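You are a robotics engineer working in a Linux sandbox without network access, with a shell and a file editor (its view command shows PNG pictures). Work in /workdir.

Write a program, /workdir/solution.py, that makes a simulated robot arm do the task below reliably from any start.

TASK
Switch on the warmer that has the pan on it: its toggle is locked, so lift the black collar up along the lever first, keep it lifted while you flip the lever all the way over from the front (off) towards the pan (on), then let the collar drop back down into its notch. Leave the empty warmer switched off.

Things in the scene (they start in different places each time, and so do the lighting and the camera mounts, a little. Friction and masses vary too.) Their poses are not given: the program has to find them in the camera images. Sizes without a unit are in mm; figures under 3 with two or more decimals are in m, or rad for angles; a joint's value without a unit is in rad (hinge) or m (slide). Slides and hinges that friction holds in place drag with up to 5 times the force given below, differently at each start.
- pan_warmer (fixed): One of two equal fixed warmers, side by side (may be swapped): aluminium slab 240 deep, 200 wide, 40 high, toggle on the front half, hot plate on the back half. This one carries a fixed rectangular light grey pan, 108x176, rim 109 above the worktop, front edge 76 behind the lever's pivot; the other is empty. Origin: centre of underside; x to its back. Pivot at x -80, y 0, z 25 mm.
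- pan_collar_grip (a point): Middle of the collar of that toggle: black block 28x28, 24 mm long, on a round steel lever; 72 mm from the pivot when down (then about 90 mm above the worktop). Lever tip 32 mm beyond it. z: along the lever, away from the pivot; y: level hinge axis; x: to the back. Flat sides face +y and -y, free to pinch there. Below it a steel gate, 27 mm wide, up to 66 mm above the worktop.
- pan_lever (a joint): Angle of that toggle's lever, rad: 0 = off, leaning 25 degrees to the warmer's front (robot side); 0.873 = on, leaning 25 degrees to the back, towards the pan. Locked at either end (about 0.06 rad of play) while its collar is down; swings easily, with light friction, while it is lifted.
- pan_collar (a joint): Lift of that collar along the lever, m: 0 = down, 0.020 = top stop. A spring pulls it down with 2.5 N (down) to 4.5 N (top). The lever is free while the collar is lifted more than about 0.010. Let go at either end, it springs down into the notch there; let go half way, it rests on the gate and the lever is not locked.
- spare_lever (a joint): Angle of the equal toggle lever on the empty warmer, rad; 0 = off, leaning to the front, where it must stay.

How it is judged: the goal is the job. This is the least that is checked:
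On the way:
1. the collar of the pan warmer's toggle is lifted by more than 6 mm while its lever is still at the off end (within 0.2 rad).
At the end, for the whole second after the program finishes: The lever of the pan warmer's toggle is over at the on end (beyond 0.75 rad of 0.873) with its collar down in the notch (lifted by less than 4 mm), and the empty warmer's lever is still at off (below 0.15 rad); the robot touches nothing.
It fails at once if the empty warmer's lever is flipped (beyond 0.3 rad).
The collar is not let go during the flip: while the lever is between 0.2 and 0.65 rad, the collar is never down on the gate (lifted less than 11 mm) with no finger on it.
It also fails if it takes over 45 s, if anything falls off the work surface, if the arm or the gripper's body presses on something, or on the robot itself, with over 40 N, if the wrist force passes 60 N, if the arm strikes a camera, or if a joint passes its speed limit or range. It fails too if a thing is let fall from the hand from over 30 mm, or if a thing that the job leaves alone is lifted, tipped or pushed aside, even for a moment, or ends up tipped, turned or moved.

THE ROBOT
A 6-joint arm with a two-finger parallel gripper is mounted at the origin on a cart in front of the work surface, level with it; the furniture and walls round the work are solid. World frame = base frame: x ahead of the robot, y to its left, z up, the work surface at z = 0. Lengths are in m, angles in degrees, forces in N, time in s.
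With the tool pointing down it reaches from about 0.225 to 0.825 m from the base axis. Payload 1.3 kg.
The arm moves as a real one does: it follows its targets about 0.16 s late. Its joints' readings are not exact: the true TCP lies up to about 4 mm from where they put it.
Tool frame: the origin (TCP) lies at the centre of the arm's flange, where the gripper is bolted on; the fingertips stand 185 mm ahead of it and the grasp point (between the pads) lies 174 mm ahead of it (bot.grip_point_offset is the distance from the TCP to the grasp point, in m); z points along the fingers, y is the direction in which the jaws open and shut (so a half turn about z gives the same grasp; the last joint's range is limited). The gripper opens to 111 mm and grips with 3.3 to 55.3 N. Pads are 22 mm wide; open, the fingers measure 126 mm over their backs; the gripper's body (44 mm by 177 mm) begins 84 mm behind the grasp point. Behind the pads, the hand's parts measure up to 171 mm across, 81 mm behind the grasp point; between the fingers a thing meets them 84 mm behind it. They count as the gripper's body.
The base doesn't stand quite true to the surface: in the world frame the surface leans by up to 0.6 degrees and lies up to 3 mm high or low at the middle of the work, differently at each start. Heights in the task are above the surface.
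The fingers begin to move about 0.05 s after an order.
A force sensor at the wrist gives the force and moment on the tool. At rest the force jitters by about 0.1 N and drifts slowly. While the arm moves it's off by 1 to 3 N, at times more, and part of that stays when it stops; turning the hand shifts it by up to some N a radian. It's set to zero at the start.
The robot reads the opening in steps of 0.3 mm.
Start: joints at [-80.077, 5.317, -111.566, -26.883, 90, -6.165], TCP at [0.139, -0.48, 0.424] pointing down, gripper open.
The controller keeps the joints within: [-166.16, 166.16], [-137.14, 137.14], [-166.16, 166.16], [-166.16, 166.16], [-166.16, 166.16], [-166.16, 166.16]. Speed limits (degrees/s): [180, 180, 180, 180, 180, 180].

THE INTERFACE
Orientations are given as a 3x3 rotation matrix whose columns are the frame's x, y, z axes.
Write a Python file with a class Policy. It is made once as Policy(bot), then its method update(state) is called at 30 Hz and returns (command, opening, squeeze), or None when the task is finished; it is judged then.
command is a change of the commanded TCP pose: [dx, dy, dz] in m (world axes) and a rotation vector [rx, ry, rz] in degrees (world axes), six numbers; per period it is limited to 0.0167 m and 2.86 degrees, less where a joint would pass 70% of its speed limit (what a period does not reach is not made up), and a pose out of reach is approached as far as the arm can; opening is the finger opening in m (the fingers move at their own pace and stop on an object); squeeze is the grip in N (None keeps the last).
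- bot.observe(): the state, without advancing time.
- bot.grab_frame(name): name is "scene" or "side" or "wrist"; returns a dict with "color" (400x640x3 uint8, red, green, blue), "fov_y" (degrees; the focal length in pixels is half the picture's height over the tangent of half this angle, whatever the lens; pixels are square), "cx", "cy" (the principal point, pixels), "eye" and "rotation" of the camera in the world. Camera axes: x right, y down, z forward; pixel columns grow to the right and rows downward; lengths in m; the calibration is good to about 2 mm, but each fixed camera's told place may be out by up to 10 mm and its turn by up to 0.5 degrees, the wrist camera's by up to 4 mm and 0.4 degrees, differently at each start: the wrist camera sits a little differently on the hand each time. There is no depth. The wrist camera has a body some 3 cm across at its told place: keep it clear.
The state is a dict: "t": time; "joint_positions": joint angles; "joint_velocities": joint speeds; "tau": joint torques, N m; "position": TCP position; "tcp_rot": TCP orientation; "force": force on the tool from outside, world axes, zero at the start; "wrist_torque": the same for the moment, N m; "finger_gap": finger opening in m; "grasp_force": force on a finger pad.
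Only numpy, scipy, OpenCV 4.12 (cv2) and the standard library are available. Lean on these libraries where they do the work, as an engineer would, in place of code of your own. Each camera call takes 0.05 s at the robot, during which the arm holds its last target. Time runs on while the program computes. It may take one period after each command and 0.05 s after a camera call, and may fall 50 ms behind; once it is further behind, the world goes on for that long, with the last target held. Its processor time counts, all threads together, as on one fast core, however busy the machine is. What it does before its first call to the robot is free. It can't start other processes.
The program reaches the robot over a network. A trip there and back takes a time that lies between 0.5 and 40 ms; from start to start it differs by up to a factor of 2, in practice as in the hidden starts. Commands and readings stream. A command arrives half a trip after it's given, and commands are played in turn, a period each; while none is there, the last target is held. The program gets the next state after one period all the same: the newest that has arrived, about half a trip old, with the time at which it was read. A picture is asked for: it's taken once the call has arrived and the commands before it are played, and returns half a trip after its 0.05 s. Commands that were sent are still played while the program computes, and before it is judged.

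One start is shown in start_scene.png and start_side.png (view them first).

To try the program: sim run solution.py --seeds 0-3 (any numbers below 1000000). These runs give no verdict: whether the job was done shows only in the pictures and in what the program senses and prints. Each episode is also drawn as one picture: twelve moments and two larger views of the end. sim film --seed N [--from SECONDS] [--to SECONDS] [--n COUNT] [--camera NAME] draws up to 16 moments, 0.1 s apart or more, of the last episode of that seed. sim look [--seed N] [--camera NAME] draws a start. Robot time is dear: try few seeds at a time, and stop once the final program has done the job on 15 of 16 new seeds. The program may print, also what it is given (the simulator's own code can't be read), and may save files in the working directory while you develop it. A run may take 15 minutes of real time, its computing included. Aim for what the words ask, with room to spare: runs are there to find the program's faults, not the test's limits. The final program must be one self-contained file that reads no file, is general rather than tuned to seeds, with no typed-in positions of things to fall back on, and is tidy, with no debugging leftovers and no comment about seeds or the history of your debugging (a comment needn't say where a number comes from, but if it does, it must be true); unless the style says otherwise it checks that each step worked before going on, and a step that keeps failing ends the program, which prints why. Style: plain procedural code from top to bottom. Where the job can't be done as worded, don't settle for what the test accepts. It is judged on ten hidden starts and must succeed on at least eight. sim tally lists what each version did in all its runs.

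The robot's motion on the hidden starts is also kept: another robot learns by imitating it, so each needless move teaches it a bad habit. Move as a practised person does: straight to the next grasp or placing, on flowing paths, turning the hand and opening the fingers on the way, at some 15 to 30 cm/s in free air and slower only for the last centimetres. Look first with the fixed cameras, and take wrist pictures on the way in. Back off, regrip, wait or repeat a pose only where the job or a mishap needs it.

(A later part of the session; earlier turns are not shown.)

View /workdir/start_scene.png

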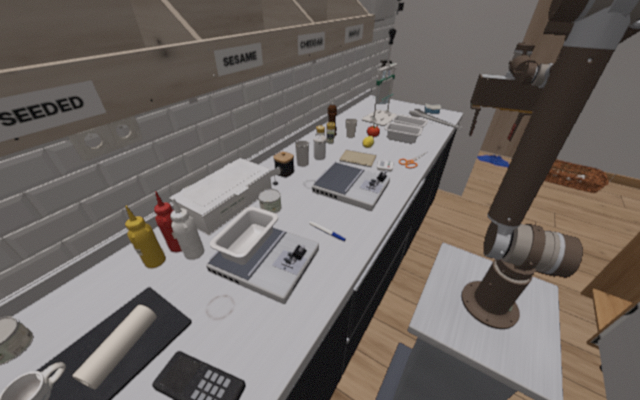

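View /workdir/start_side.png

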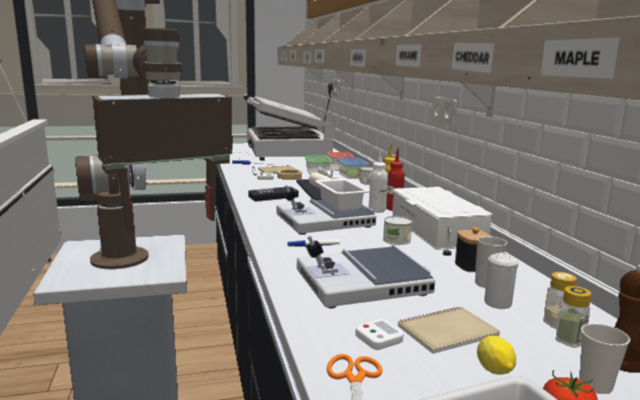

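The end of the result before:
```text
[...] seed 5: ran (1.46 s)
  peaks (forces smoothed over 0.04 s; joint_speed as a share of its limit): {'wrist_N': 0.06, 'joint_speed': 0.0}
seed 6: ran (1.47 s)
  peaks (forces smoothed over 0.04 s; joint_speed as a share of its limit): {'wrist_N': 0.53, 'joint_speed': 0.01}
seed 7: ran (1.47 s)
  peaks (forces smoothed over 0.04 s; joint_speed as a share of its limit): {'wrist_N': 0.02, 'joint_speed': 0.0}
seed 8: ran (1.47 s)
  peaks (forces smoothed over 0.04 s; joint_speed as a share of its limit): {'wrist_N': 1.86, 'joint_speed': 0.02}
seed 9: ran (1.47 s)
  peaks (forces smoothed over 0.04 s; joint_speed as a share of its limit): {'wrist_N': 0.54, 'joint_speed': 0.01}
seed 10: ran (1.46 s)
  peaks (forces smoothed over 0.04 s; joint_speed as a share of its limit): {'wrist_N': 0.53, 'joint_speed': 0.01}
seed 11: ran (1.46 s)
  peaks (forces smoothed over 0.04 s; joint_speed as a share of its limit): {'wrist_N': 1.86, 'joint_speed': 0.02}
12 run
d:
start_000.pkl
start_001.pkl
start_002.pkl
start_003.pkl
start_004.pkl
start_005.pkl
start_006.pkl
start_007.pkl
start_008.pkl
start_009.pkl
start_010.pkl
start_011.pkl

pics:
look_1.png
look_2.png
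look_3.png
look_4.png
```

```bash
cd /workdir; ls run; cat > rect.py <<'E'
import numpy as np,pickle,cv2,glob
def proj(f,P):
    q=(P-f['eye'])@f['rotation']; F=200/np.tan(np.radians(f['fov_y']/2))
    return np.stack([f['cx']+F*q[...,0]/q[...,2],f['cy']+F*q[...,1]/q[...,2]],-1)
def rect(f,z,res=.002):
    X,Y=np.meshgrid(np.arange(.85,.25,-res),np.arange(.5,-.5,-res),indexing='ij')
    uv=proj(f,np.stack([X,Y,X*0+z],-1)).astype('f4')
    return cv2.remap(f['color'],uv[...,0],uv[...,1],cv2.INTER_LINEAR)
if __name__=='__main__':
  for b in range(2):
    rows=[]
    for k in range(6*b,6*b+6):
        f,_=pickle.load(open(f'd/start_{k:03d}.pkl','rb'))
        rows.append(np.hstack([rect(f[n],.04) for n in('scene','side')]))
    im=np.vstack([np.hstack(rows[i:i+2]) for i in(0,2,4)])
    cv2.imwrite(f'pics/rect{b}.png',im[...,::-1])
  f,_=pickle.load(open(f'd/start_000.pkl','rb'))
  cv2.imwrite('pics/z.png',np.vstack([cv2.resize(f['scene']['color'][130:330,160:420],None,fx=4,fy=4,interpolation=cv2.INTER_CUBIC),cv2.resize(f['side']['color'][150:330,230:490],None,fx=4,fy=4,interpolation=cv2.INTER_CUBIC)])[...,::-1])
E
python3 rect.py
```

View /workdir/pics/rect0.png

View /workdir/pics/rect1.png

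View /workdir/pics/z.png

```text
ls: cannot access 'run': No such file or directory
```

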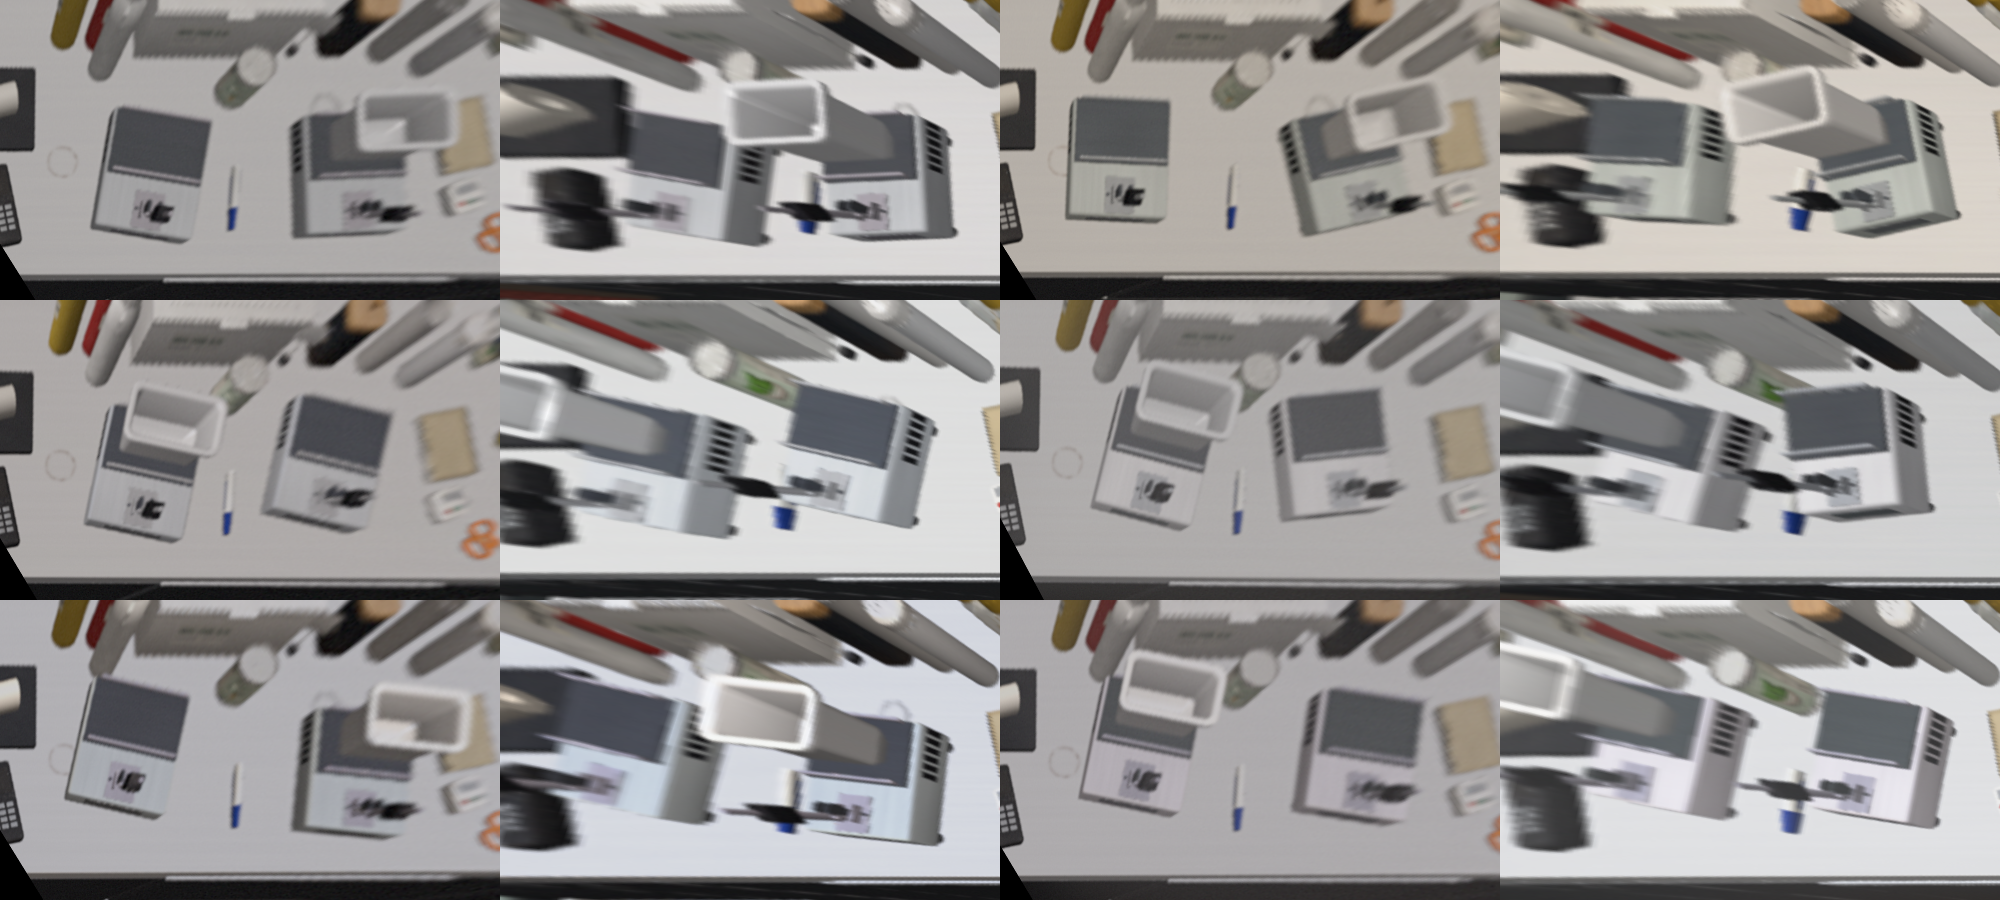

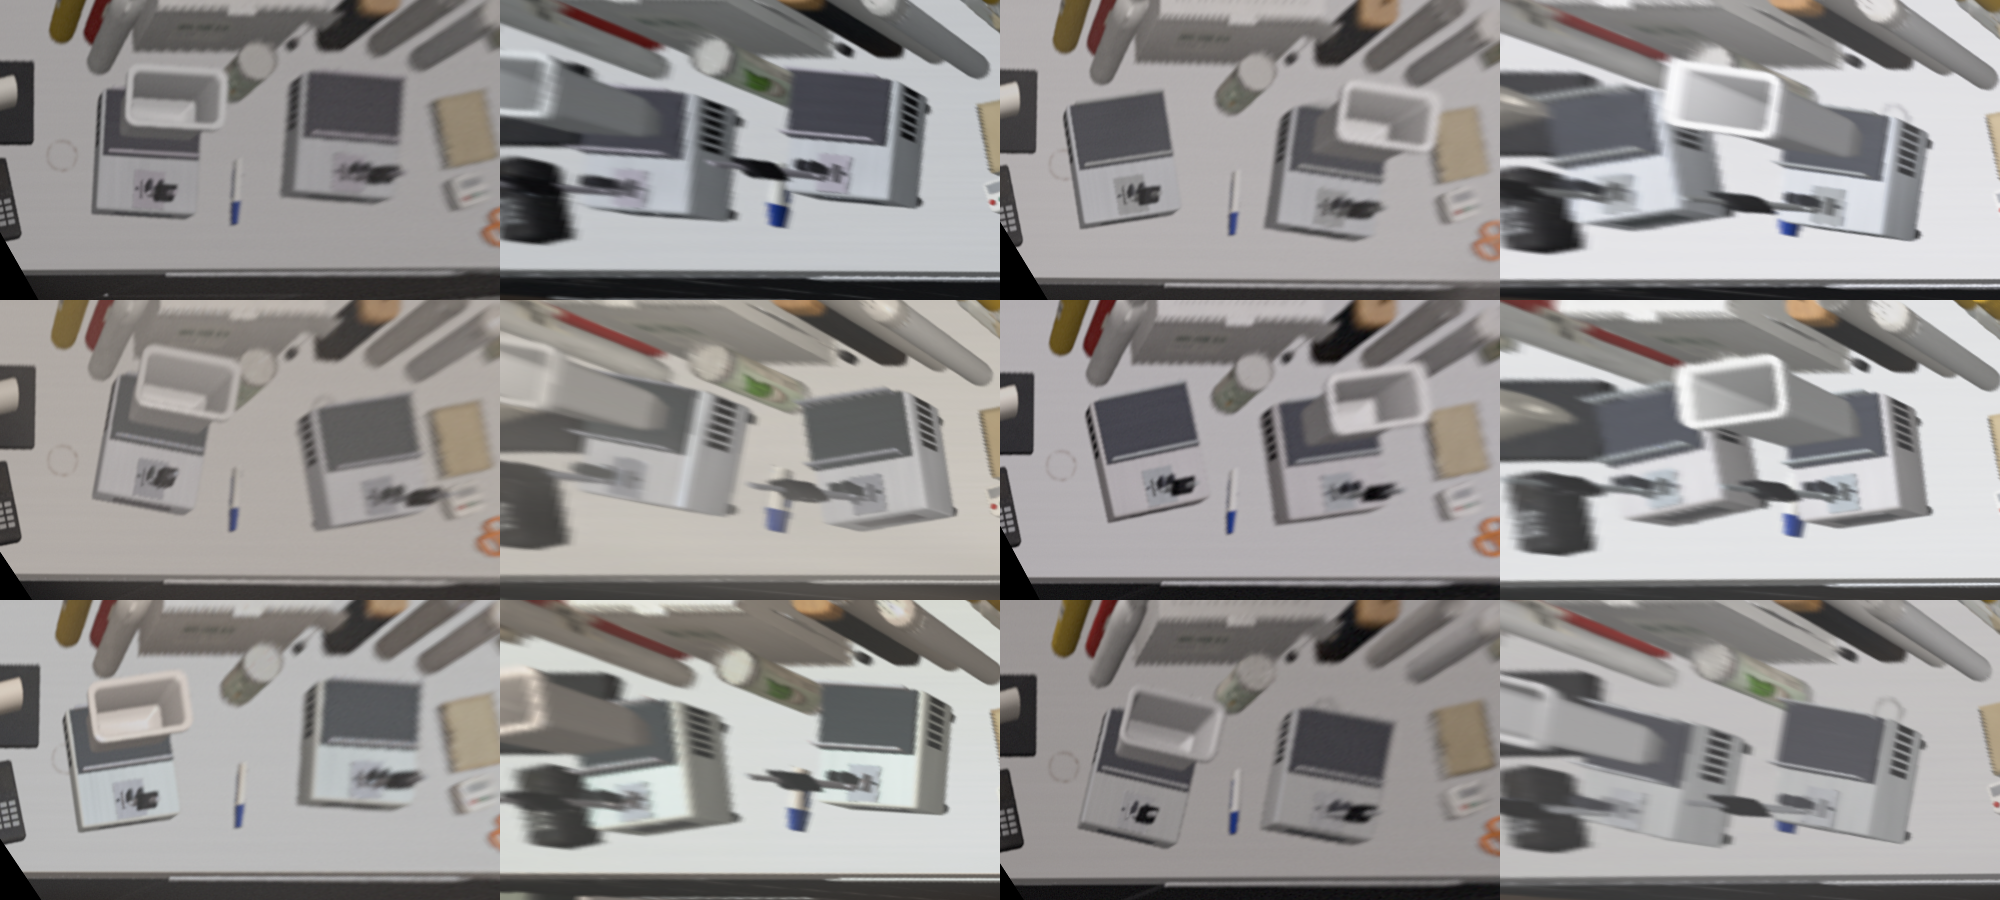

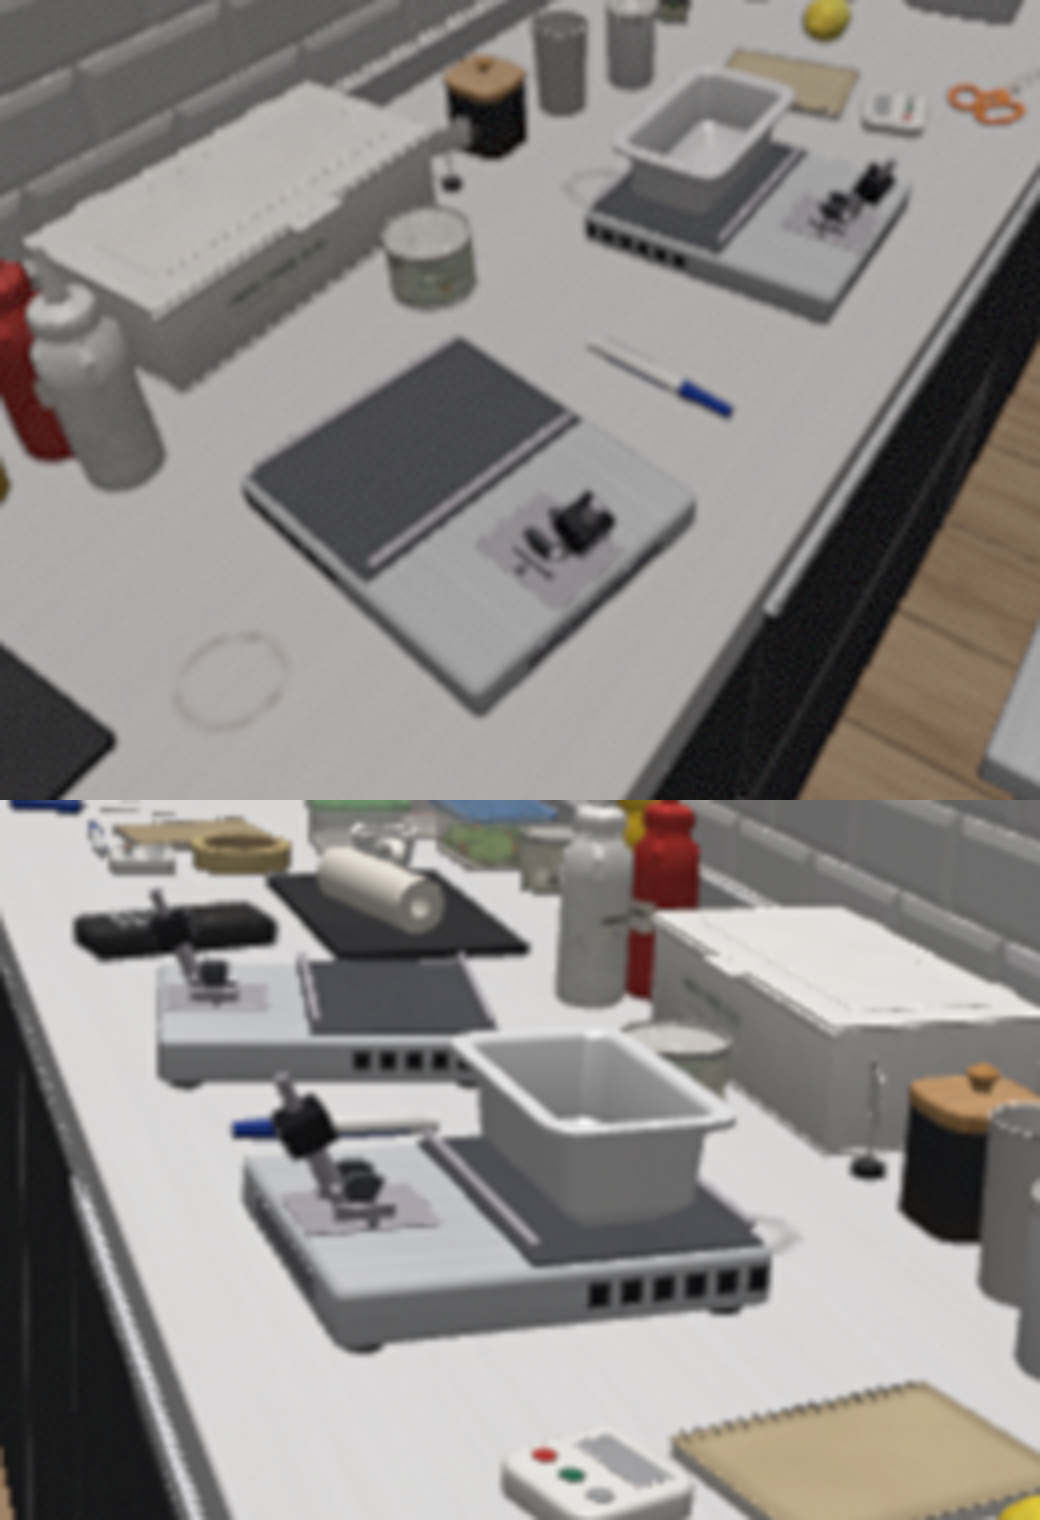

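```bash
cd /workdir; cat > coarse.py <<'E'
import numpy as np,cv2
def project(frame, points):
    q = (points - frame["eye"]) @ frame["rotation"]
    focal = frame["color"].shape[0] / 2 / np.tan(np.radians(frame["fov_y"] / 2))
    return focal * q[..., :2] / q[..., 2:] + (frame["cx"], frame["cy"])
def sample(img, uv):
    return cv2.remap(img, uv.astype(np.float32), None, cv2.INTER_LINEAR, borderMode=cv2.BORDER_REPLICATE)
def grey(f): return cv2.cvtColor(f["color"], cv2.COLOR_RGB2GRAY).astype(np.float32)
def find(frame):
    cell=.004
    xs,ys=np.arange(.15,.95,cell),np.arange(-.7,.7,cell)
    X,Y=np.meshgrid(xs,ys,indexing='ij')
    top=sample(grey(frame),project(frame,np.dstack([X,Y,X*0+.04])))
    n=36
    a,b=np.mgrid[-n:n+1,-n:n+1]*cell
    yaws=np.radians(np.arange(-36,37,3))
    S=[]
    for yaw in yaws:
        u=a*np.cos(yaw)+b*np.sin(yaw); v=-a*np.sin(yaw)+b*np.cos(yaw)
        plate=(u>-.012)&(u<.112)&(abs(v)<.092)
        tog=(abs(u+.08)<.018)&(abs(v)<.016)
        front=(u<-.018)&(u>-.115)&(abs(v)<.092)&~((abs(u+.085)<.035)&(abs(v)<.04))
        rim=plate&(u<.015)
        around=(u>0)&(u<.135)&(abs(v)<.125)&((u>.122)|(abs(v)>.105))
        k=front/front.sum()*.8+around/around.sum()*.2-.4*plate/plate.sum()-.35*rim/rim.sum()-.25*tog/tog.sum()
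        S.append(cv2.filter2D(top,-1,k.astype(np.float32),borderType=cv2.BORDER_REPLICATE))
    S=np.array(S); best=S.max(0)/np.median(top); arg=S.argmax(0)
    out=[]
    for _ in range(4):
        i,j=np.unravel_index(best.argmax(),best.shape)
        out.append((xs[i],ys[j],yaws[arg[i,j]],best[i,j]))
        best[np.hypot(X-xs[i],Y-ys[j])<.18]=-9
    return out,top,xs,ys
if __name__=='__main__':
    import pickle,glob,time
    ims=[]
    for p in sorted(glob.glob('d/start_*.pkl')):
        f,_=pickle.load(open(p,'rb'));t=time.time()
        o,top,xs,ys=find(f['scene'])
        print(round(time.time()-t,3),' | '.join('%.3f %.3f %3.0f %.2f'%(x,y,np.degrees(w),s) for x,y,w,s in o))
E
python3 coarse.py
```

```text
0.138 0.562 0.520   3 0.60 | 0.510 0.188   0 0.57 | 0.346 0.512  36 0.41 | 0.754 -0.220   0 0.38
0.114 0.566 0.520   3 0.62 | 0.542 0.252   3 0.55 | 0.354 0.512  36 0.43 | 0.210 0.680  36 0.38
0.113 0.558 0.524   3 0.61 | 0.534 -0.196   0 0.50 | 0.514 0.200  -6 0.45 | 0.342 0.512  36 0.43
0.117 0.566 0.512   0 0.46 | 0.546 0.180  -9 0.44 | 0.554 -0.188   9 0.43 | 0.210 0.660  36 0.40
0.116 0.566 0.236  -9 0.62 | 0.570 0.516   3 0.59 | 0.350 0.508  36 0.42 | 0.206 0.664  36 0.40
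0.114 0.562 0.520   3 0.57 | 0.550 -0.244  -3 0.42 | 0.346 0.516  36 0.42 | 0.566 0.204  -9 0.42
0.115 0.574 0.520   0 0.61 | 0.586 -0.220   3 0.44 | 0.358 0.516  36 0.43 | 0.554 0.192   3 0.40
0.113 0.542 0.248  15 0.55 | 0.558 0.516   0 0.49 | 0.218 0.304   0 0.37 | 0.214 0.624  36 0.37
0.116 0.566 0.520   0 0.53 | 0.350 0.520  36 0.39 | 0.542 -0.248  15 0.36 | 0.574 0.180  -6 0.34
0.116 0.562 0.188  18 0.57 | 0.558 0.520   0 0.51 | 0.210 0.664  36 0.47 | 0.338 0.512  36 0.41
0.117 0.570 0.512   3 0.52 | 0.574 -0.248   0 0.44 | 0.534 0.252  15 0.41 | 0.354 0.504  36 0.36
0.114 0.554 0.516   3 0.61 | 0.506 -0.200   3 0.49 | 0.502 0.208  -9 0.43 | 0.246 -0.476   6 0.37
```

```bash
cd /workdir; python3 - <<'E'
s=open('coarse.py').read()
a=s.index("        plate=(u>");b=s.index("    S=np.array(S)")
s=s[:a]+'''        def mean(m): return cv2.filter2D(top,-1,(m/m.sum()).astype(np.float32),borderType=cv2.BORDER_REPLICATE)
        box=lambda u0,u1,v0,v1:(u>u0)&(u<u1)&(v>v0)&(v<v1)
        l=mean(box(-.115,-.02,.045,.09)); r=mean(box(-.06,-.02,-.09,-.045))
        tog=mean(box(-.098,-.066,-.02,.012))
        pl=mean(box(-.012,.03,.04,.092));pr=mean(box(-.012,.012,-.092,0))
        mid=mean(box(-.04,-.02,-.09,.09))
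        light=np.minimum(np.minimum(l,r),mid)
        c=np.array([light-tog,light-pl,light-pr])/(light+10)
        S.append(c.min(0)+c.mean(0))
'''+s[b:].replace("/np.median(top)","")
open('coarse.py','w').write(s)
E
python3 coarse.py
```

```text
0.684 0.562 0.532   3 1.35 | 0.222 0.652  36 1.04 | 0.794 -0.580  27 0.93 | 0.514 -0.216   6 0.89
0.714 0.562 0.524   0 1.37 | 0.218 0.672  36 1.21 | 0.542 0.252   0 0.87 | 0.526 -0.208  15 0.81
0.695 0.554 0.524   0 1.37 | 0.206 0.656  36 1.10 | 0.514 0.200  -9 0.89 | 0.734 -0.112   0 0.84
0.663 0.562 0.512   0 1.03 | 0.210 0.664  36 0.96 | 0.546 0.180 -12 0.80 | 0.554 -0.184   9 0.79
0.669 0.566 0.520   0 1.37 | 0.206 0.672  36 1.11 | 0.798 -0.584  27 0.98 | 0.218 0.384  18 0.95
0.68 0.558 0.528   0 1.35 | 0.222 0.668  36 1.21 | 0.570 0.208  -9 0.86 | 0.550 -0.236  -6 0.82
0.671 0.574 0.524   0 1.36 | 0.230 0.684  30 1.04 | 0.554 0.196   0 0.89 | 0.770 -0.124   0 0.86
0.656 0.558 0.520   0 1.17 | 0.546 0.248  12 0.88 | 0.214 0.628  36 0.88 | 0.518 -0.172  -6 0.81
0.674 0.566 0.532   0 1.25 | 0.206 0.664  36 0.85 | 0.538 -0.248  12 0.75 | 0.574 0.180  -9 0.71
0.685 0.554 0.520   0 1.15 | 0.210 0.668  36 1.11 | 0.562 0.196  15 0.97 | 0.550 -0.172  12 0.92
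0.677 0.566 0.516   0 1.24 | 0.534 0.252  12 0.89 | 0.574 -0.240   0 0.87 | 0.806 -0.612  27 0.85
0.649 0.550 0.520   0 1.40 | 0.506 0.208 -12 0.90 | 0.506 -0.192   0 0.83 | 0.742 0.028   6 0.65
```

```bash
cd /workdir; cat > probe2.py <<'E'
import numpy as np, pickle, glob, cv2
from scipy.spatial.transform import Rotation as Rot
E
sed -n '2,/return out,top/p' coarse.py | sed 's/np.arange(.15,.95,cell),np.arange(-.7,.7,cell)/np.arange(.36,.72,cell),np.arange(-.42,.42,cell)/; s/np.arange(-36,37,3)/np.arange(-18,19,3)/; s/    out=\[\]/    out=[];best[(abs(Y)>.3)|(abs(Y)<.15)|(X<.48)|(X>.61)]=-9/' >> probe2.py
cat >> probe2.py <<'E'
def run(bot,log):
    st=yield
    f={n:bot.grab_frame(n) for n in("scene","side")}; log['fixed']=f
    o,top,xs,ys=find(f['scene']); o=o[:2]
    br=[top[np.searchsorted(xs,x+.07),np.searchsorted(ys,y-.04)-5:][:10].mean() for x,y,_,_ in o]
    x,y,yaw,_=o[int(np.argmax(br))]; print(o,br); log['coarse']=(x,y,yaw)
    W=Rot.from_euler('z',yaw); piv=np.array([x,y,0])+W.apply([-.08,0,.025])
    L=W*Rot.from_euler('y',-25,degrees=True)
    Rg=L*Rot.from_euler('x',180,degrees=True)
    for i in range(10):
        st=yield np.zeros(6),.111,None
        log['st'].append(st)
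    p=st['position'].copy();R=Rot.from_matrix(st['tcp_rot'])
    for d,T in((.13,3.),(.09,.7),(.05,.7)):
        pg=piv+L.apply([0,0,.072+.1736+d]); p0=p.copy();R0=R;N=int(T*30)
        c=lambda p:np.array([np.hypot(p[0],p[1]),np.arctan2(p[1],p[0]),p[2]])
        for i in range(1,N+25):
            s=min(i/N,1);s=s**3*(10-15*s+6*s*s)
            r,a,z=c(p0)+(c(pg)-c(p0))*s
            pn=np.array([r*np.cos(a),r*np.sin(a),z]);Rn=Rot.from_rotvec((Rg*R0.inv()).as_rotvec()*s)*R0
            st=yield np.r_[pn-p,(Rn*R.inv()).as_rotvec(degrees=True)],.111 if d>.1 else .06,None
            p,R=pn,Rn; st['cp']=p;st['cR']=R.as_matrix();log['st'].append(st)
            if i==N+22 or (d>.1 and i in(65,78)): log['w'].append((bot.grab_frame('wrist'),bot.observe()))
        print(st['position']-p,(Rot.from_matrix(st['tcp_rot'])*R.inv()).as_rotvec(degrees=True),st['joint_positions'],st['force'])
class Policy:
    def __init__(s,bot):
        np.set_printoptions(precision=4,suppress=True)
        s.log={'st':[],'w':[]}; s.g=run(bot,s.log); next(s.g)
    def update(s,st):
        try: return s.g.send(st)
        except StopIteration:
            k=len(glob.glob('/workdir/d/p2_*.pkl'))
            pickle.dump(s.log,open(f'/workdir/d/p2_{k:03d}.pkl','wb'));print('saved',k)
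E
sim run probe2.py --seeds 1-2
```

```text
seed 1: ran (8.91 s, 0.06 s of it while the program computed)
  peaks (forces smoothed over 0.04 s; joint_speed as a share of its limit): {'wrist_N': 1.86, 'joint_speed': 0.2}
  printed:
    [(np.float64(0.5440000000000002), np.float64(0.2480000000000006), np.float64(0.0), np.float32(0.8674842)), (np.float64(0.5280000000000001), np.float64(-0.2119999999999998), np.float64(0.2617993877991494), np.float32(0.80165315))] [np.float32(83.58867), np.float32(184.66757)]
    [0.0022 0.0012 0.0107] [ 0.4709 -1.6384  0.2825] [ -52.2184   -0.6071 -134.9351  -55.2004  114.5409  -65.1235] [-0.0823  0.8829 -0.5767]
    [0.0022 0.0012 0.0107] [ 0.4697 -1.6433  0.2817] [ -49.9872    6.5575 -137.1751  -65.5983  114.1039  -62.7215] [-0.1002  0.7062 -0.2285]
    [0.0022 0.0012 0.0107] [ 0.4683 -1.642   0.2794] [ -47.8447   14.5027 -138.4101  -75.706   113.6441  -60.4305] [ 0.068   0.8494 -0.2651]
    saved 0
seed 2: ran (8.87 s, 0.06 s of it while the program computed)
  peaks (forces smoothed over 0.04 s; joint_speed as a share of its limit): {'wrist_N': 2.06, 'joint_speed': 0.38}
  printed:
    [(np.float64(0.5160000000000001), np.float64(0.20000000000000057), np.float64(-0.15707963267948966), np.float32(0.8826653)), (np.float64(0.5360000000000001), np.float64(-0.19199999999999978), np.float64(0.0), np.float32(0.8064972))] [np.float32(177.93526), np.float32(72.157814)]
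    [-0.0069 -0.0209  0.0119] [-0.3534 -1.6375 -0.1979] [  31.396    -4.2088 -144.5807  -71.2001   72.9524   37.4183] [ 0.0722  0.167  -0.2539]
    [-0.0069 -0.021   0.012 ] [-0.3549 -1.6441 -0.2083] [  29.5696    5.1185 -146.5223  -82.9837   73.6015   35.6472] [-0.1674  0.2661 -0.3186]
    [-0.0069 -0.0209  0.012 ] [-0.3534 -1.6448 -0.1921] [  27.8907   15.1563 -147.2871  -94.2419   74.2255   34.0069] [-0.1405  0.357  -0.3065]
    saved 1
seed 1 drawn, picture: /workdir/pics/film_14_1.png
seed 2 drawn, picture: /workdir/pics/film_14_2.png
2 run
```

```bash
cd /workdir; python3 - <<'E'
import pickle,numpy as np,cv2
np.set_printoptions(precision=4,suppress=True,linewidth=200)
rows=[]
for k in (0,1):
    L=pickle.load(open(f'd/p2_{k:03d}.pkl','rb'))
    for i,s in enumerate(L['st'][:130]):
        if i<24 or i%8==0: print(round(s['t'],3),s['position'],s.get('cp'),s['joint_positions'],s['force'])
    for f,s in L['w']:
        print(s['tcp_rot'].T@(f['eye']-s['position']),(s['tcp_rot'].T@f['rotation']).ravel())
    rows.append([f['color'] for f,s in L['w']])
cv2.imwrite('pics/w.png',np.vstack([np.hstack([rows[0][i],rows[1][i]]) for i in (0,1,2,4)])[...,::-1])
E
```

View /workdir/pics/w.png

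View /workdir/pics/film_14_2.png

```text
0.2 [ 0.1364 -0.4817  0.4134] None [ -80.3171    5.9601 -111.9498  -26.321    89.6817   -6.1653] [0.3307 0.0886 0.343 ]
0.233 [ 0.1363 -0.4816  0.412 ] None [ -80.3259    6.0175 -112.0259  -26.2251   89.6649   -6.1647] [ 0.5448  0.4178 -2.2862]
0.267 [ 0.1364 -0.4816  0.4124] None [ -80.3256    6.0026 -112.0024  -26.254    89.6677   -6.1645] [ 0.2525  0.5447 -1.8071]
0.3 [ 0.1365 -0.4817  0.4138] None [ -80.3162    5.9428 -111.9266  -26.3506   89.6712   -6.1651] [0.1788 0.0179 0.7398]
0.333 [ 0.1365 -0.4817  0.4138] None [ -80.3163    5.9437 -111.9313  -26.3455   89.6757   -6.1651] [ 0.0631 -0.3078  0.9472]
0.367 [ 0.1364 -0.4816  0.4124] None [ -80.3242    6.0017 -112.0033  -26.2542   89.6691   -6.1648] [-0.2082  0.1179 -1.4605]
0.4 [ 0.1363 -0.4816  0.4122] None [ -80.3255    6.0123 -112.0174  -26.2366   89.6634   -6.1649] [ 0.13    0.3729 -1.7431]
0.433 [ 0.1364 -0.4817  0.4134] None [ -80.3186    5.9614 -111.9499  -26.3207   89.673    -6.1652] [ 0.1116  0.0466 -0.131 ]
0.467 [ 0.1365 -0.4817  0.4139] None [ -80.3166    5.9383 -111.9227  -26.3545   89.6735   -6.1653] [0.2727 0.1261 0.9659]
0.5 [ 0.1364 -0.4816  0.4129] None [ -80.3223    5.9822 -111.9794  -26.2832   89.6668   -6.1651] [ 0.0396  0.8701 -0.3227]
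0.533 [ 0.1364 -0.4816  0.4122] [ 0.1364 -0.4816  0.4129] [ -80.3249    6.0141 -112.0183  -26.2351   89.6678   -6.1648] [-0.3058  0.7195 -1.8197]
0.567 [ 0.1364 -0.4817  0.413 ] [ 0.1364 -0.4816  0.4129] [ -80.3202    5.9789 -111.9744  -26.2911   89.6704   -6.1651] [ 0.5533  0.7396 -0.1094]
0.6 [ 0.1364 -0.4817  0.4138] [ 0.1365 -0.4816  0.4129] [ -80.3174    5.9424 -111.9262  -26.3515   89.6719   -6.1653] [ 0.2696 -0.0857  0.6285]
0.633 [ 0.1364 -0.4817  0.4133] [ 0.1366 -0.4815  0.4128] [ -80.3206    5.9656 -111.9586  -26.3102   89.6693   -6.1651] [-0.0731  0.2155 -0.6931]
0.667 [ 0.1364 -0.4816  0.4123] [ 0.1368 -0.4814  0.4128] [ -80.3234    6.0066 -112.0102  -26.2445   89.6682   -6.1652] [-0.1559  0.6232 -2.0706]
0.7 [ 0.1364 -0.4816  0.4126] [ 0.137  -0.4812  0.4127] [ -80.3218    5.9931 -111.9914  -26.268    89.6692   -6.165 ] [ 0.2537  0.3782 -1.818 ]
0.733 [ 0.1364 -0.4817  0.4136] [ 0.1374 -0.4809  0.4127] [ -80.3196    5.9515 -111.9385  -26.3352   89.6795   -6.1654] [-0.1326  0.2297 -0.5387]
0.767 [ 0.1365 -0.4817  0.4136] [ 0.1378 -0.4806  0.4126] [ -80.3207    5.9582 -111.9507  -26.3839   89.7399   -6.1966] [ 0.1457  0.431  -0.2087]
0.8 [ 0.1365 -0.4817  0.4129] [ 0.1384 -0.4802  0.4125] [ -80.3182    5.9975 -111.994   -26.3832   89.7923   -6.2442] [-0.1105  0.1316 -1.2348]
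0.833 [ 0.1367 -0.4817  0.413 ] [ 0.1391 -0.4797  0.4123] [ -80.2936    5.9955 -112.002   -26.4513   89.8264   -6.3114] [-0.6252  0.415  -1.4769]
0.867 [ 0.1372 -0.4815  0.4143] [ 0.14   -0.4791  0.4122] [ -80.2407    5.9315 -111.9731  -26.6292   89.9082   -6.3992] [-0.1674  0.1022 -1.2601]
0.9 [ 0.1379 -0.4811  0.4158] [ 0.141  -0.4784  0.412 ] [ -80.1651    5.8206 -111.9617  -26.7997   89.9735   -6.5113] [-0.0561  0.3861 -0.3541]
0.933 [ 0.1387 -0.4806  0.417 ] [ 0.1421 -0.4776  0.4117] [ -80.0734    5.7217 -111.9664  -26.9344   90.0522   -6.6487] [-0.5205  0.3396 -0.7302]
0.967 [ 0.1396 -0.4801  0.418 ] [ 0.1433 -0.4767  0.4115] [ -79.968     5.6374 -111.9765  -27.0574   90.1347   -6.8147] [ 0.3285  0.4643 -0.9665]
1.0 [ 0.1406 -0.4795  0.4192] [ 0.1448 -0.4756  0.4112] [ -79.8474    5.5527 -111.9787  -27.2084   90.2249   -7.0113] [-0.07   -0.0003 -0.1508]
1.267 [ 0.1532 -0.47    0.4205] [ 0.1617 -0.4626  0.4077] [ -78.2908    4.8766 -113.2377  -29.2259   91.4356   -9.8848] [ 0.2185  0.6019 -0.2318]
1.533 [ 0.1741 -0.453   0.4163] [ 0.1868 -0.4408  0.4021] [ -75.617     4.1608 -115.7391  -32.632    93.6366  -15.2634] [-0.5338  0.7102 -0.2751]
1.8 [ 0.2013 -0.4278  0.4102] [ 0.2158 -0.4111  0.395 ] [ -71.8827    3.2821 -119.1134  -37.2008   96.8548  -22.8875] [-0.8512  1.2809  0.8822]
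2.067 [ 0.2302 -0.3957  0.4028] [ 0.2436 -0.3765  0.3872] [ -67.4592    2.3393 -122.9468  -42.2283  100.7929  -31.9928] [-0.0423  0.8898 -0.4801]
2.333 [ 0.2561 -0.3604  0.3951] [ 0.2663 -0.3414  0.3796] [ -62.8857    1.439  -126.7293  -46.9029  104.9279  -41.5591] [0.3073 0.4642 0.0743]
2.6 [ 0.2759 -0.3269  0.388 ] [ 0.2822 -0.311   0.3731] [ -58.7215    0.6422 -130.0182  -50.6079  108.6737  -50.4788] [-0.4085  1.501   0.192 ]
2.933 [ 0.2917 -0.2965  0.3822] [ 0.2917 -0.2891  0.3686] [ -54.8769   -0.0213 -132.6103  -53.22    111.7184  -58.0491] [-0.449   0.7188  0.3775]
3.258 [ 0.2984 -0.2782  0.3779] [ 0.2962 -0.2772  0.3661] [ -52.7716   -0.4644 -134.2993  -54.6791  113.7346  -63.1426] [ 0.4898  1.2588 -0.8746]
3.525 [ 0.2992 -0.2739  0.3765] [ 0.2974 -0.2739  0.3654] [ -52.3554   -0.5759 -134.7998  -55.0932  114.3603  -64.7092] [-0.5214  0.9711 -0.6344]
3.792 [ 0.2995 -0.2727  0.3762] [ 0.2974 -0.2738  0.3654] [ -52.2469   -0.6056 -134.9256  -55.1951  114.5226  -65.1056] [ 0.1303  0.9471 -0.6436]
4.058 [ 0.2995 -0.2726  0.3761] [ 0.2974 -0.2738  0.3654] [ -52.2318   -0.6065 -134.9338  -55.2002  114.5378  -65.1235] [ 0.0895  0.9772 -0.5587]
4.325 [ 0.2996 -0.2726  0.3761] [ 0.2974 -0.2738  0.3654] [ -52.2208   -0.6068 -134.9351  -55.2002  114.5404  -65.1233] [-0.0585  0.865  -0.6375]
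4.65 [ 0.2996 -0.2724  0.3762] [ 0.2989 -0.2734  0.3621] [ -52.2051   -0.6056 -134.9565  -55.2765  114.5357  -65.1212] [ 0.1013  0.5022 -0.5081]
[0.074  0.0054 0.0182] [-0.0408 -0.9607 -0.2744  0.9991 -0.042  -0.0016 -0.01   -0.2742  0.9616]
[ 0.0756 -0.0009  0.0194] [-0.0143 -0.9631 -0.2688  0.9999 -0.0148 -0.0004 -0.0036 -0.2688  0.9632]
[ 0.0763 -0.004   0.0201] [ 0.0002 -0.9643 -0.265   1.      0.0002  0.0001 -0.     -0.265   0.9643]
[ 0.0763 -0.004   0.0201] [ 0.0002 -0.9643 -0.2649  1.      0.0002  0.0001 -0.     -0.2649  0.9643]
[ 0.0763 -0.004   0.0201] [ 0.0002 -0.9643 -0.2649  1.      0.0002  0.0001 -0.     -0.2649  0.9643]
0.2 [ 0.1398 -0.4807  0.4134] None [ -79.9489    5.9598 -111.9532  -26.3192   90.0046   -6.1654] [-0.1674  0.2652 -0.0134]
0.233 [ 0.1397 -0.4806  0.412 ] None [ -79.9489    6.0178 -112.028   -26.2242   90.0071   -6.165 ] [ 0.0511  0.5746 -2.0307]
0.267 [ 0.1397 -0.4807  0.4124] None [ -79.9536    6.0014 -112.0045  -26.2532   89.9984   -6.165 ] [ 0.0728 -0.2014 -1.5741]
0.3 [ 0.1397 -0.4808  0.4138] None [ -79.9504    5.9431 -111.9278  -26.3508   89.9888   -6.1654] [-0.1768 -0.2565  0.3414]
0.333 [ 0.1398 -0.4808  0.4137] None [ -79.9444    5.9435 -111.9345  -26.3436   89.9981   -6.165 ] [ 0.0301 -0.1057  0.2757]
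0.367 [ 0.1398 -0.4806  0.4124] None [ -79.9425    6.0014 -112.0062  -26.2527   89.9983   -6.1653] [-0.3876  0.1037 -1.849 ]
0.4 [ 0.1397 -0.4806  0.4122] None [ -79.9475    6.0115 -112.0192  -26.2362   89.9979   -6.1647] [-0.1373  0.4364 -2.2299]
0.433 [ 0.1398 -0.4808  0.4134] None [ -79.946     5.9609 -111.9514  -26.3206   89.9837   -6.1648] [-0.2056 -0.3906 -0.8194]
0.467 [ 0.1398 -0.4808  0.4139] None [ -79.9408    5.939  -111.9254  -26.3534   89.9931   -6.1651] [ 0.4372 -0.1249  0.5365]
0.5 [ 0.1398 -0.4807  0.4128] None [ -79.9384    5.982  -111.9831  -26.2813   89.9909   -6.1652] [ 0.0917 -0.0341 -0.8669]
0.533 [ 0.1398 -0.4806  0.4121] [ 0.1398 -0.4807  0.4128] [ -79.9427    6.0133 -112.0204  -26.2346   89.9926   -6.1649] [ 0.1192  0.3156 -1.8441]
0.567 [ 0.1398 -0.4807  0.413 ] [ 0.1399 -0.4806  0.4128] [ -79.944     5.9783 -111.9751  -26.2918   89.9827   -6.1648] [ 0.1493  0.5803 -0.7123]
0.6 [ 0.1398 -0.4808  0.4138] [ 0.1401 -0.4805  0.4128] [ -79.9383    5.9424 -111.9287  -26.3501   89.9895   -6.165 ] [ 0.0595 -0.1154  0.5396]
0.633 [ 0.1399 -0.4807  0.4132] [ 0.1406 -0.4803  0.4128] [ -79.934     5.9658 -111.962   -26.3083   89.9887   -6.1652] [-0.2583  0.5779 -0.2654]
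0.667 [ 0.1398 -0.4806  0.4123] [ 0.1413 -0.48    0.4128] [ -79.9366    6.0059 -112.0126  -26.2438   89.9924   -6.1651] [ 0.131   0.8016 -1.7795]
0.7 [ 0.1398 -0.4807  0.4126] [ 0.1423 -0.4796  0.4127] [ -79.94      5.9923 -111.9929  -26.2683   89.984    -6.1647] [ 0.4676  0.4613 -1.0976]
0.733 [ 0.1399 -0.4807  0.4136] [ 0.1436 -0.479   0.4126] [ -79.9356    5.9522 -111.9467  -26.3615   89.987    -6.1651] [ 0.0831 -0.2973  0.042 ]
0.767 [ 0.14   -0.4808  0.4137] [ 0.1454 -0.4782  0.4126] [ -79.9186    5.9583 -111.9551  -26.4545   89.9691   -6.1401] [ 0.0529 -0.6837 -0.3494]
0.8 [ 0.1402 -0.4805  0.4134] [ 0.1477 -0.4771  0.4124] [ -79.8835    5.9573 -112.0003  -26.4625   89.9306   -6.0945] [-0.2515  0.1708 -0.953 ]
0.833 [ 0.1407 -0.4803  0.414 ] [ 0.1504 -0.4759  0.4123] [ -79.8272    5.9208 -111.9998  -26.5481   89.8699   -6.0352] [-0.0669 -0.1425 -1.3053]
0.867 [ 0.1412 -0.4801  0.4155] [ 0.1536 -0.4743  0.4121] [ -79.7544    5.8327 -111.9705  -26.7387   89.8076   -5.9586] [ 0.3744 -0.5582 -0.5817]
0.9 [ 0.1419 -0.4796  0.4171] [ 0.1573 -0.4725  0.4119] [ -79.6695    5.7126 -111.964   -26.9088   89.7925   -5.8631] [ 0.0319 -0.518  -0.115 ]
0.933 [ 0.1429 -0.479   0.4183] [ 0.1616 -0.4704  0.4117] [ -79.5485    5.6125 -111.9701  -27.049    89.847    -5.7338] [-1.324  -0.5321 -0.6189]
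0.967 [ 0.1455 -0.478   0.4194] [ 0.1664 -0.468   0.4114] [ -79.2293    5.527  -111.9773  -27.1992   89.8397   -5.5956] [-1.998  -0.3275  0.6613]
1.0 [ 0.1495 -0.4763  0.4206] [ 0.1718 -0.4652  0.4112] [ -78.7589    5.4202 -112.0144  -27.4073   90.1001   -5.4327] [0.1173 0.2126 0.4499]
1.267 [ 0.195  -0.4515  0.4204] [ 0.2334 -0.4263  0.4077] [ -72.9741    4.5925 -113.7724  -29.83     90.8478   -3.0214] [-2.0431 -1.3272 -0.3541]
1.533 [ 0.2686 -0.3968  0.4161] [ 0.3151 -0.3492  0.4021] [ -62.484     3.5524 -117.1241  -34.6575   91.7441    1.5337] [ 0.5532  0.4174 -3.044 ]
1.8 [ 0.349 -0.302  0.41 ] [ 0.3867 -0.2309  0.395 ] [ -47.7202    2.3948 -121.7825  -42.0234   92.0147    7.854 ] [ 0.0234  0.1473 -1.1886]
2.067 [ 0.4021 -0.179   0.4032] [ 0.419  -0.0891  0.3872] [ -31.0671    1.3402 -127.0622  -50.8345   90.711    14.1141] [ 1.8599 -0.9097 -2.0987]
2.333 [ 0.412  -0.0441  0.396 ] [0.4046 0.0442 0.3796] [ -13.3757    0.0869 -132.651   -59.4229   88.1251   20.4536] [ 1.2534  0.6436 -1.6817]
2.6 [0.3811 0.0749 0.3891] [0.3615 0.1436 0.3731] [   3.8233   -1.3295 -137.6828  -65.8966   83.5064   26.927 ] [ 0.6524  0.8907 -0.2322]
2.917 [0.3331 0.1556 0.3834] [0.3167 0.2029 0.3686] [  17.8446   -2.6727 -141.3975  -69.5428   78.6742   32.2769] [-0.4724  0.834  -0.6233]
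3.242 [0.2891 0.2043 0.3795] [0.2888 0.2301 0.3661] [  28.137    -3.8051 -143.6695  -70.8333   75.2737   35.9124] [-0.6635  0.4738 -1.0339]
3.508 [0.2763 0.2145 0.3779] [0.2804 0.2372 0.3654] [  30.8161   -4.1322 -144.3775  -71.1222   73.4982   37.1034] [ 0.3198  0.3407 -0.1301]
3.775 [0.2735 0.2164 0.3774] [0.2802 0.2373 0.3654] [  31.3649   -4.2055 -144.5608  -71.185    73.0382   37.3982] [-0.0706  0.293  -0.4197]
4.042 [0.2734 0.2163 0.3773] [0.2802 0.2373 0.3654] [  31.3738   -4.2071 -144.5772  -71.1967   72.9721   37.4168] [ 0.1078  0.1475 -0.3992]
4.308 [0.2733 0.2164 0.3773] [0.2802 0.2373 0.3654] [  31.3902   -4.2086 -144.5803  -71.1994   72.956    37.4182] [ 0.1176  0.1323 -0.3829]
4.625 [0.2732 0.2163 0.3775] [0.2817 0.2371 0.3621] [  31.3973   -4.2074 -144.6053  -71.3116   72.953    37.4184] [ 0.1724  0.0252 -0.3652]
[0.0897 0.0103 0.0244] [-0.0259 -0.9615 -0.2736  0.9996 -0.0268 -0.0008 -0.0066 -0.2735  0.9618]
[0.0824 0.0013 0.0227] [-0.0118 -0.9633 -0.2682  0.9999 -0.0124  0.0006 -0.0039 -0.2681  0.9634]
[ 0.0763 -0.004   0.0201] [ 0.0002 -0.9643 -0.265   1.      0.0002  0.0001 -0.     -0.265   0.9643]
[ 0.0763 -0.004   0.0201] [ 0.0002 -0.9643 -0.2649  1.      0.0002  0.0001  0.     -0.2649  0.9643]
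[ 0.0763 -0.004   0.0201] [ 0.0002 -0.9643 -0.2649  1.      0.0002  0.0001 -0.     -0.2649  0.9643]
```

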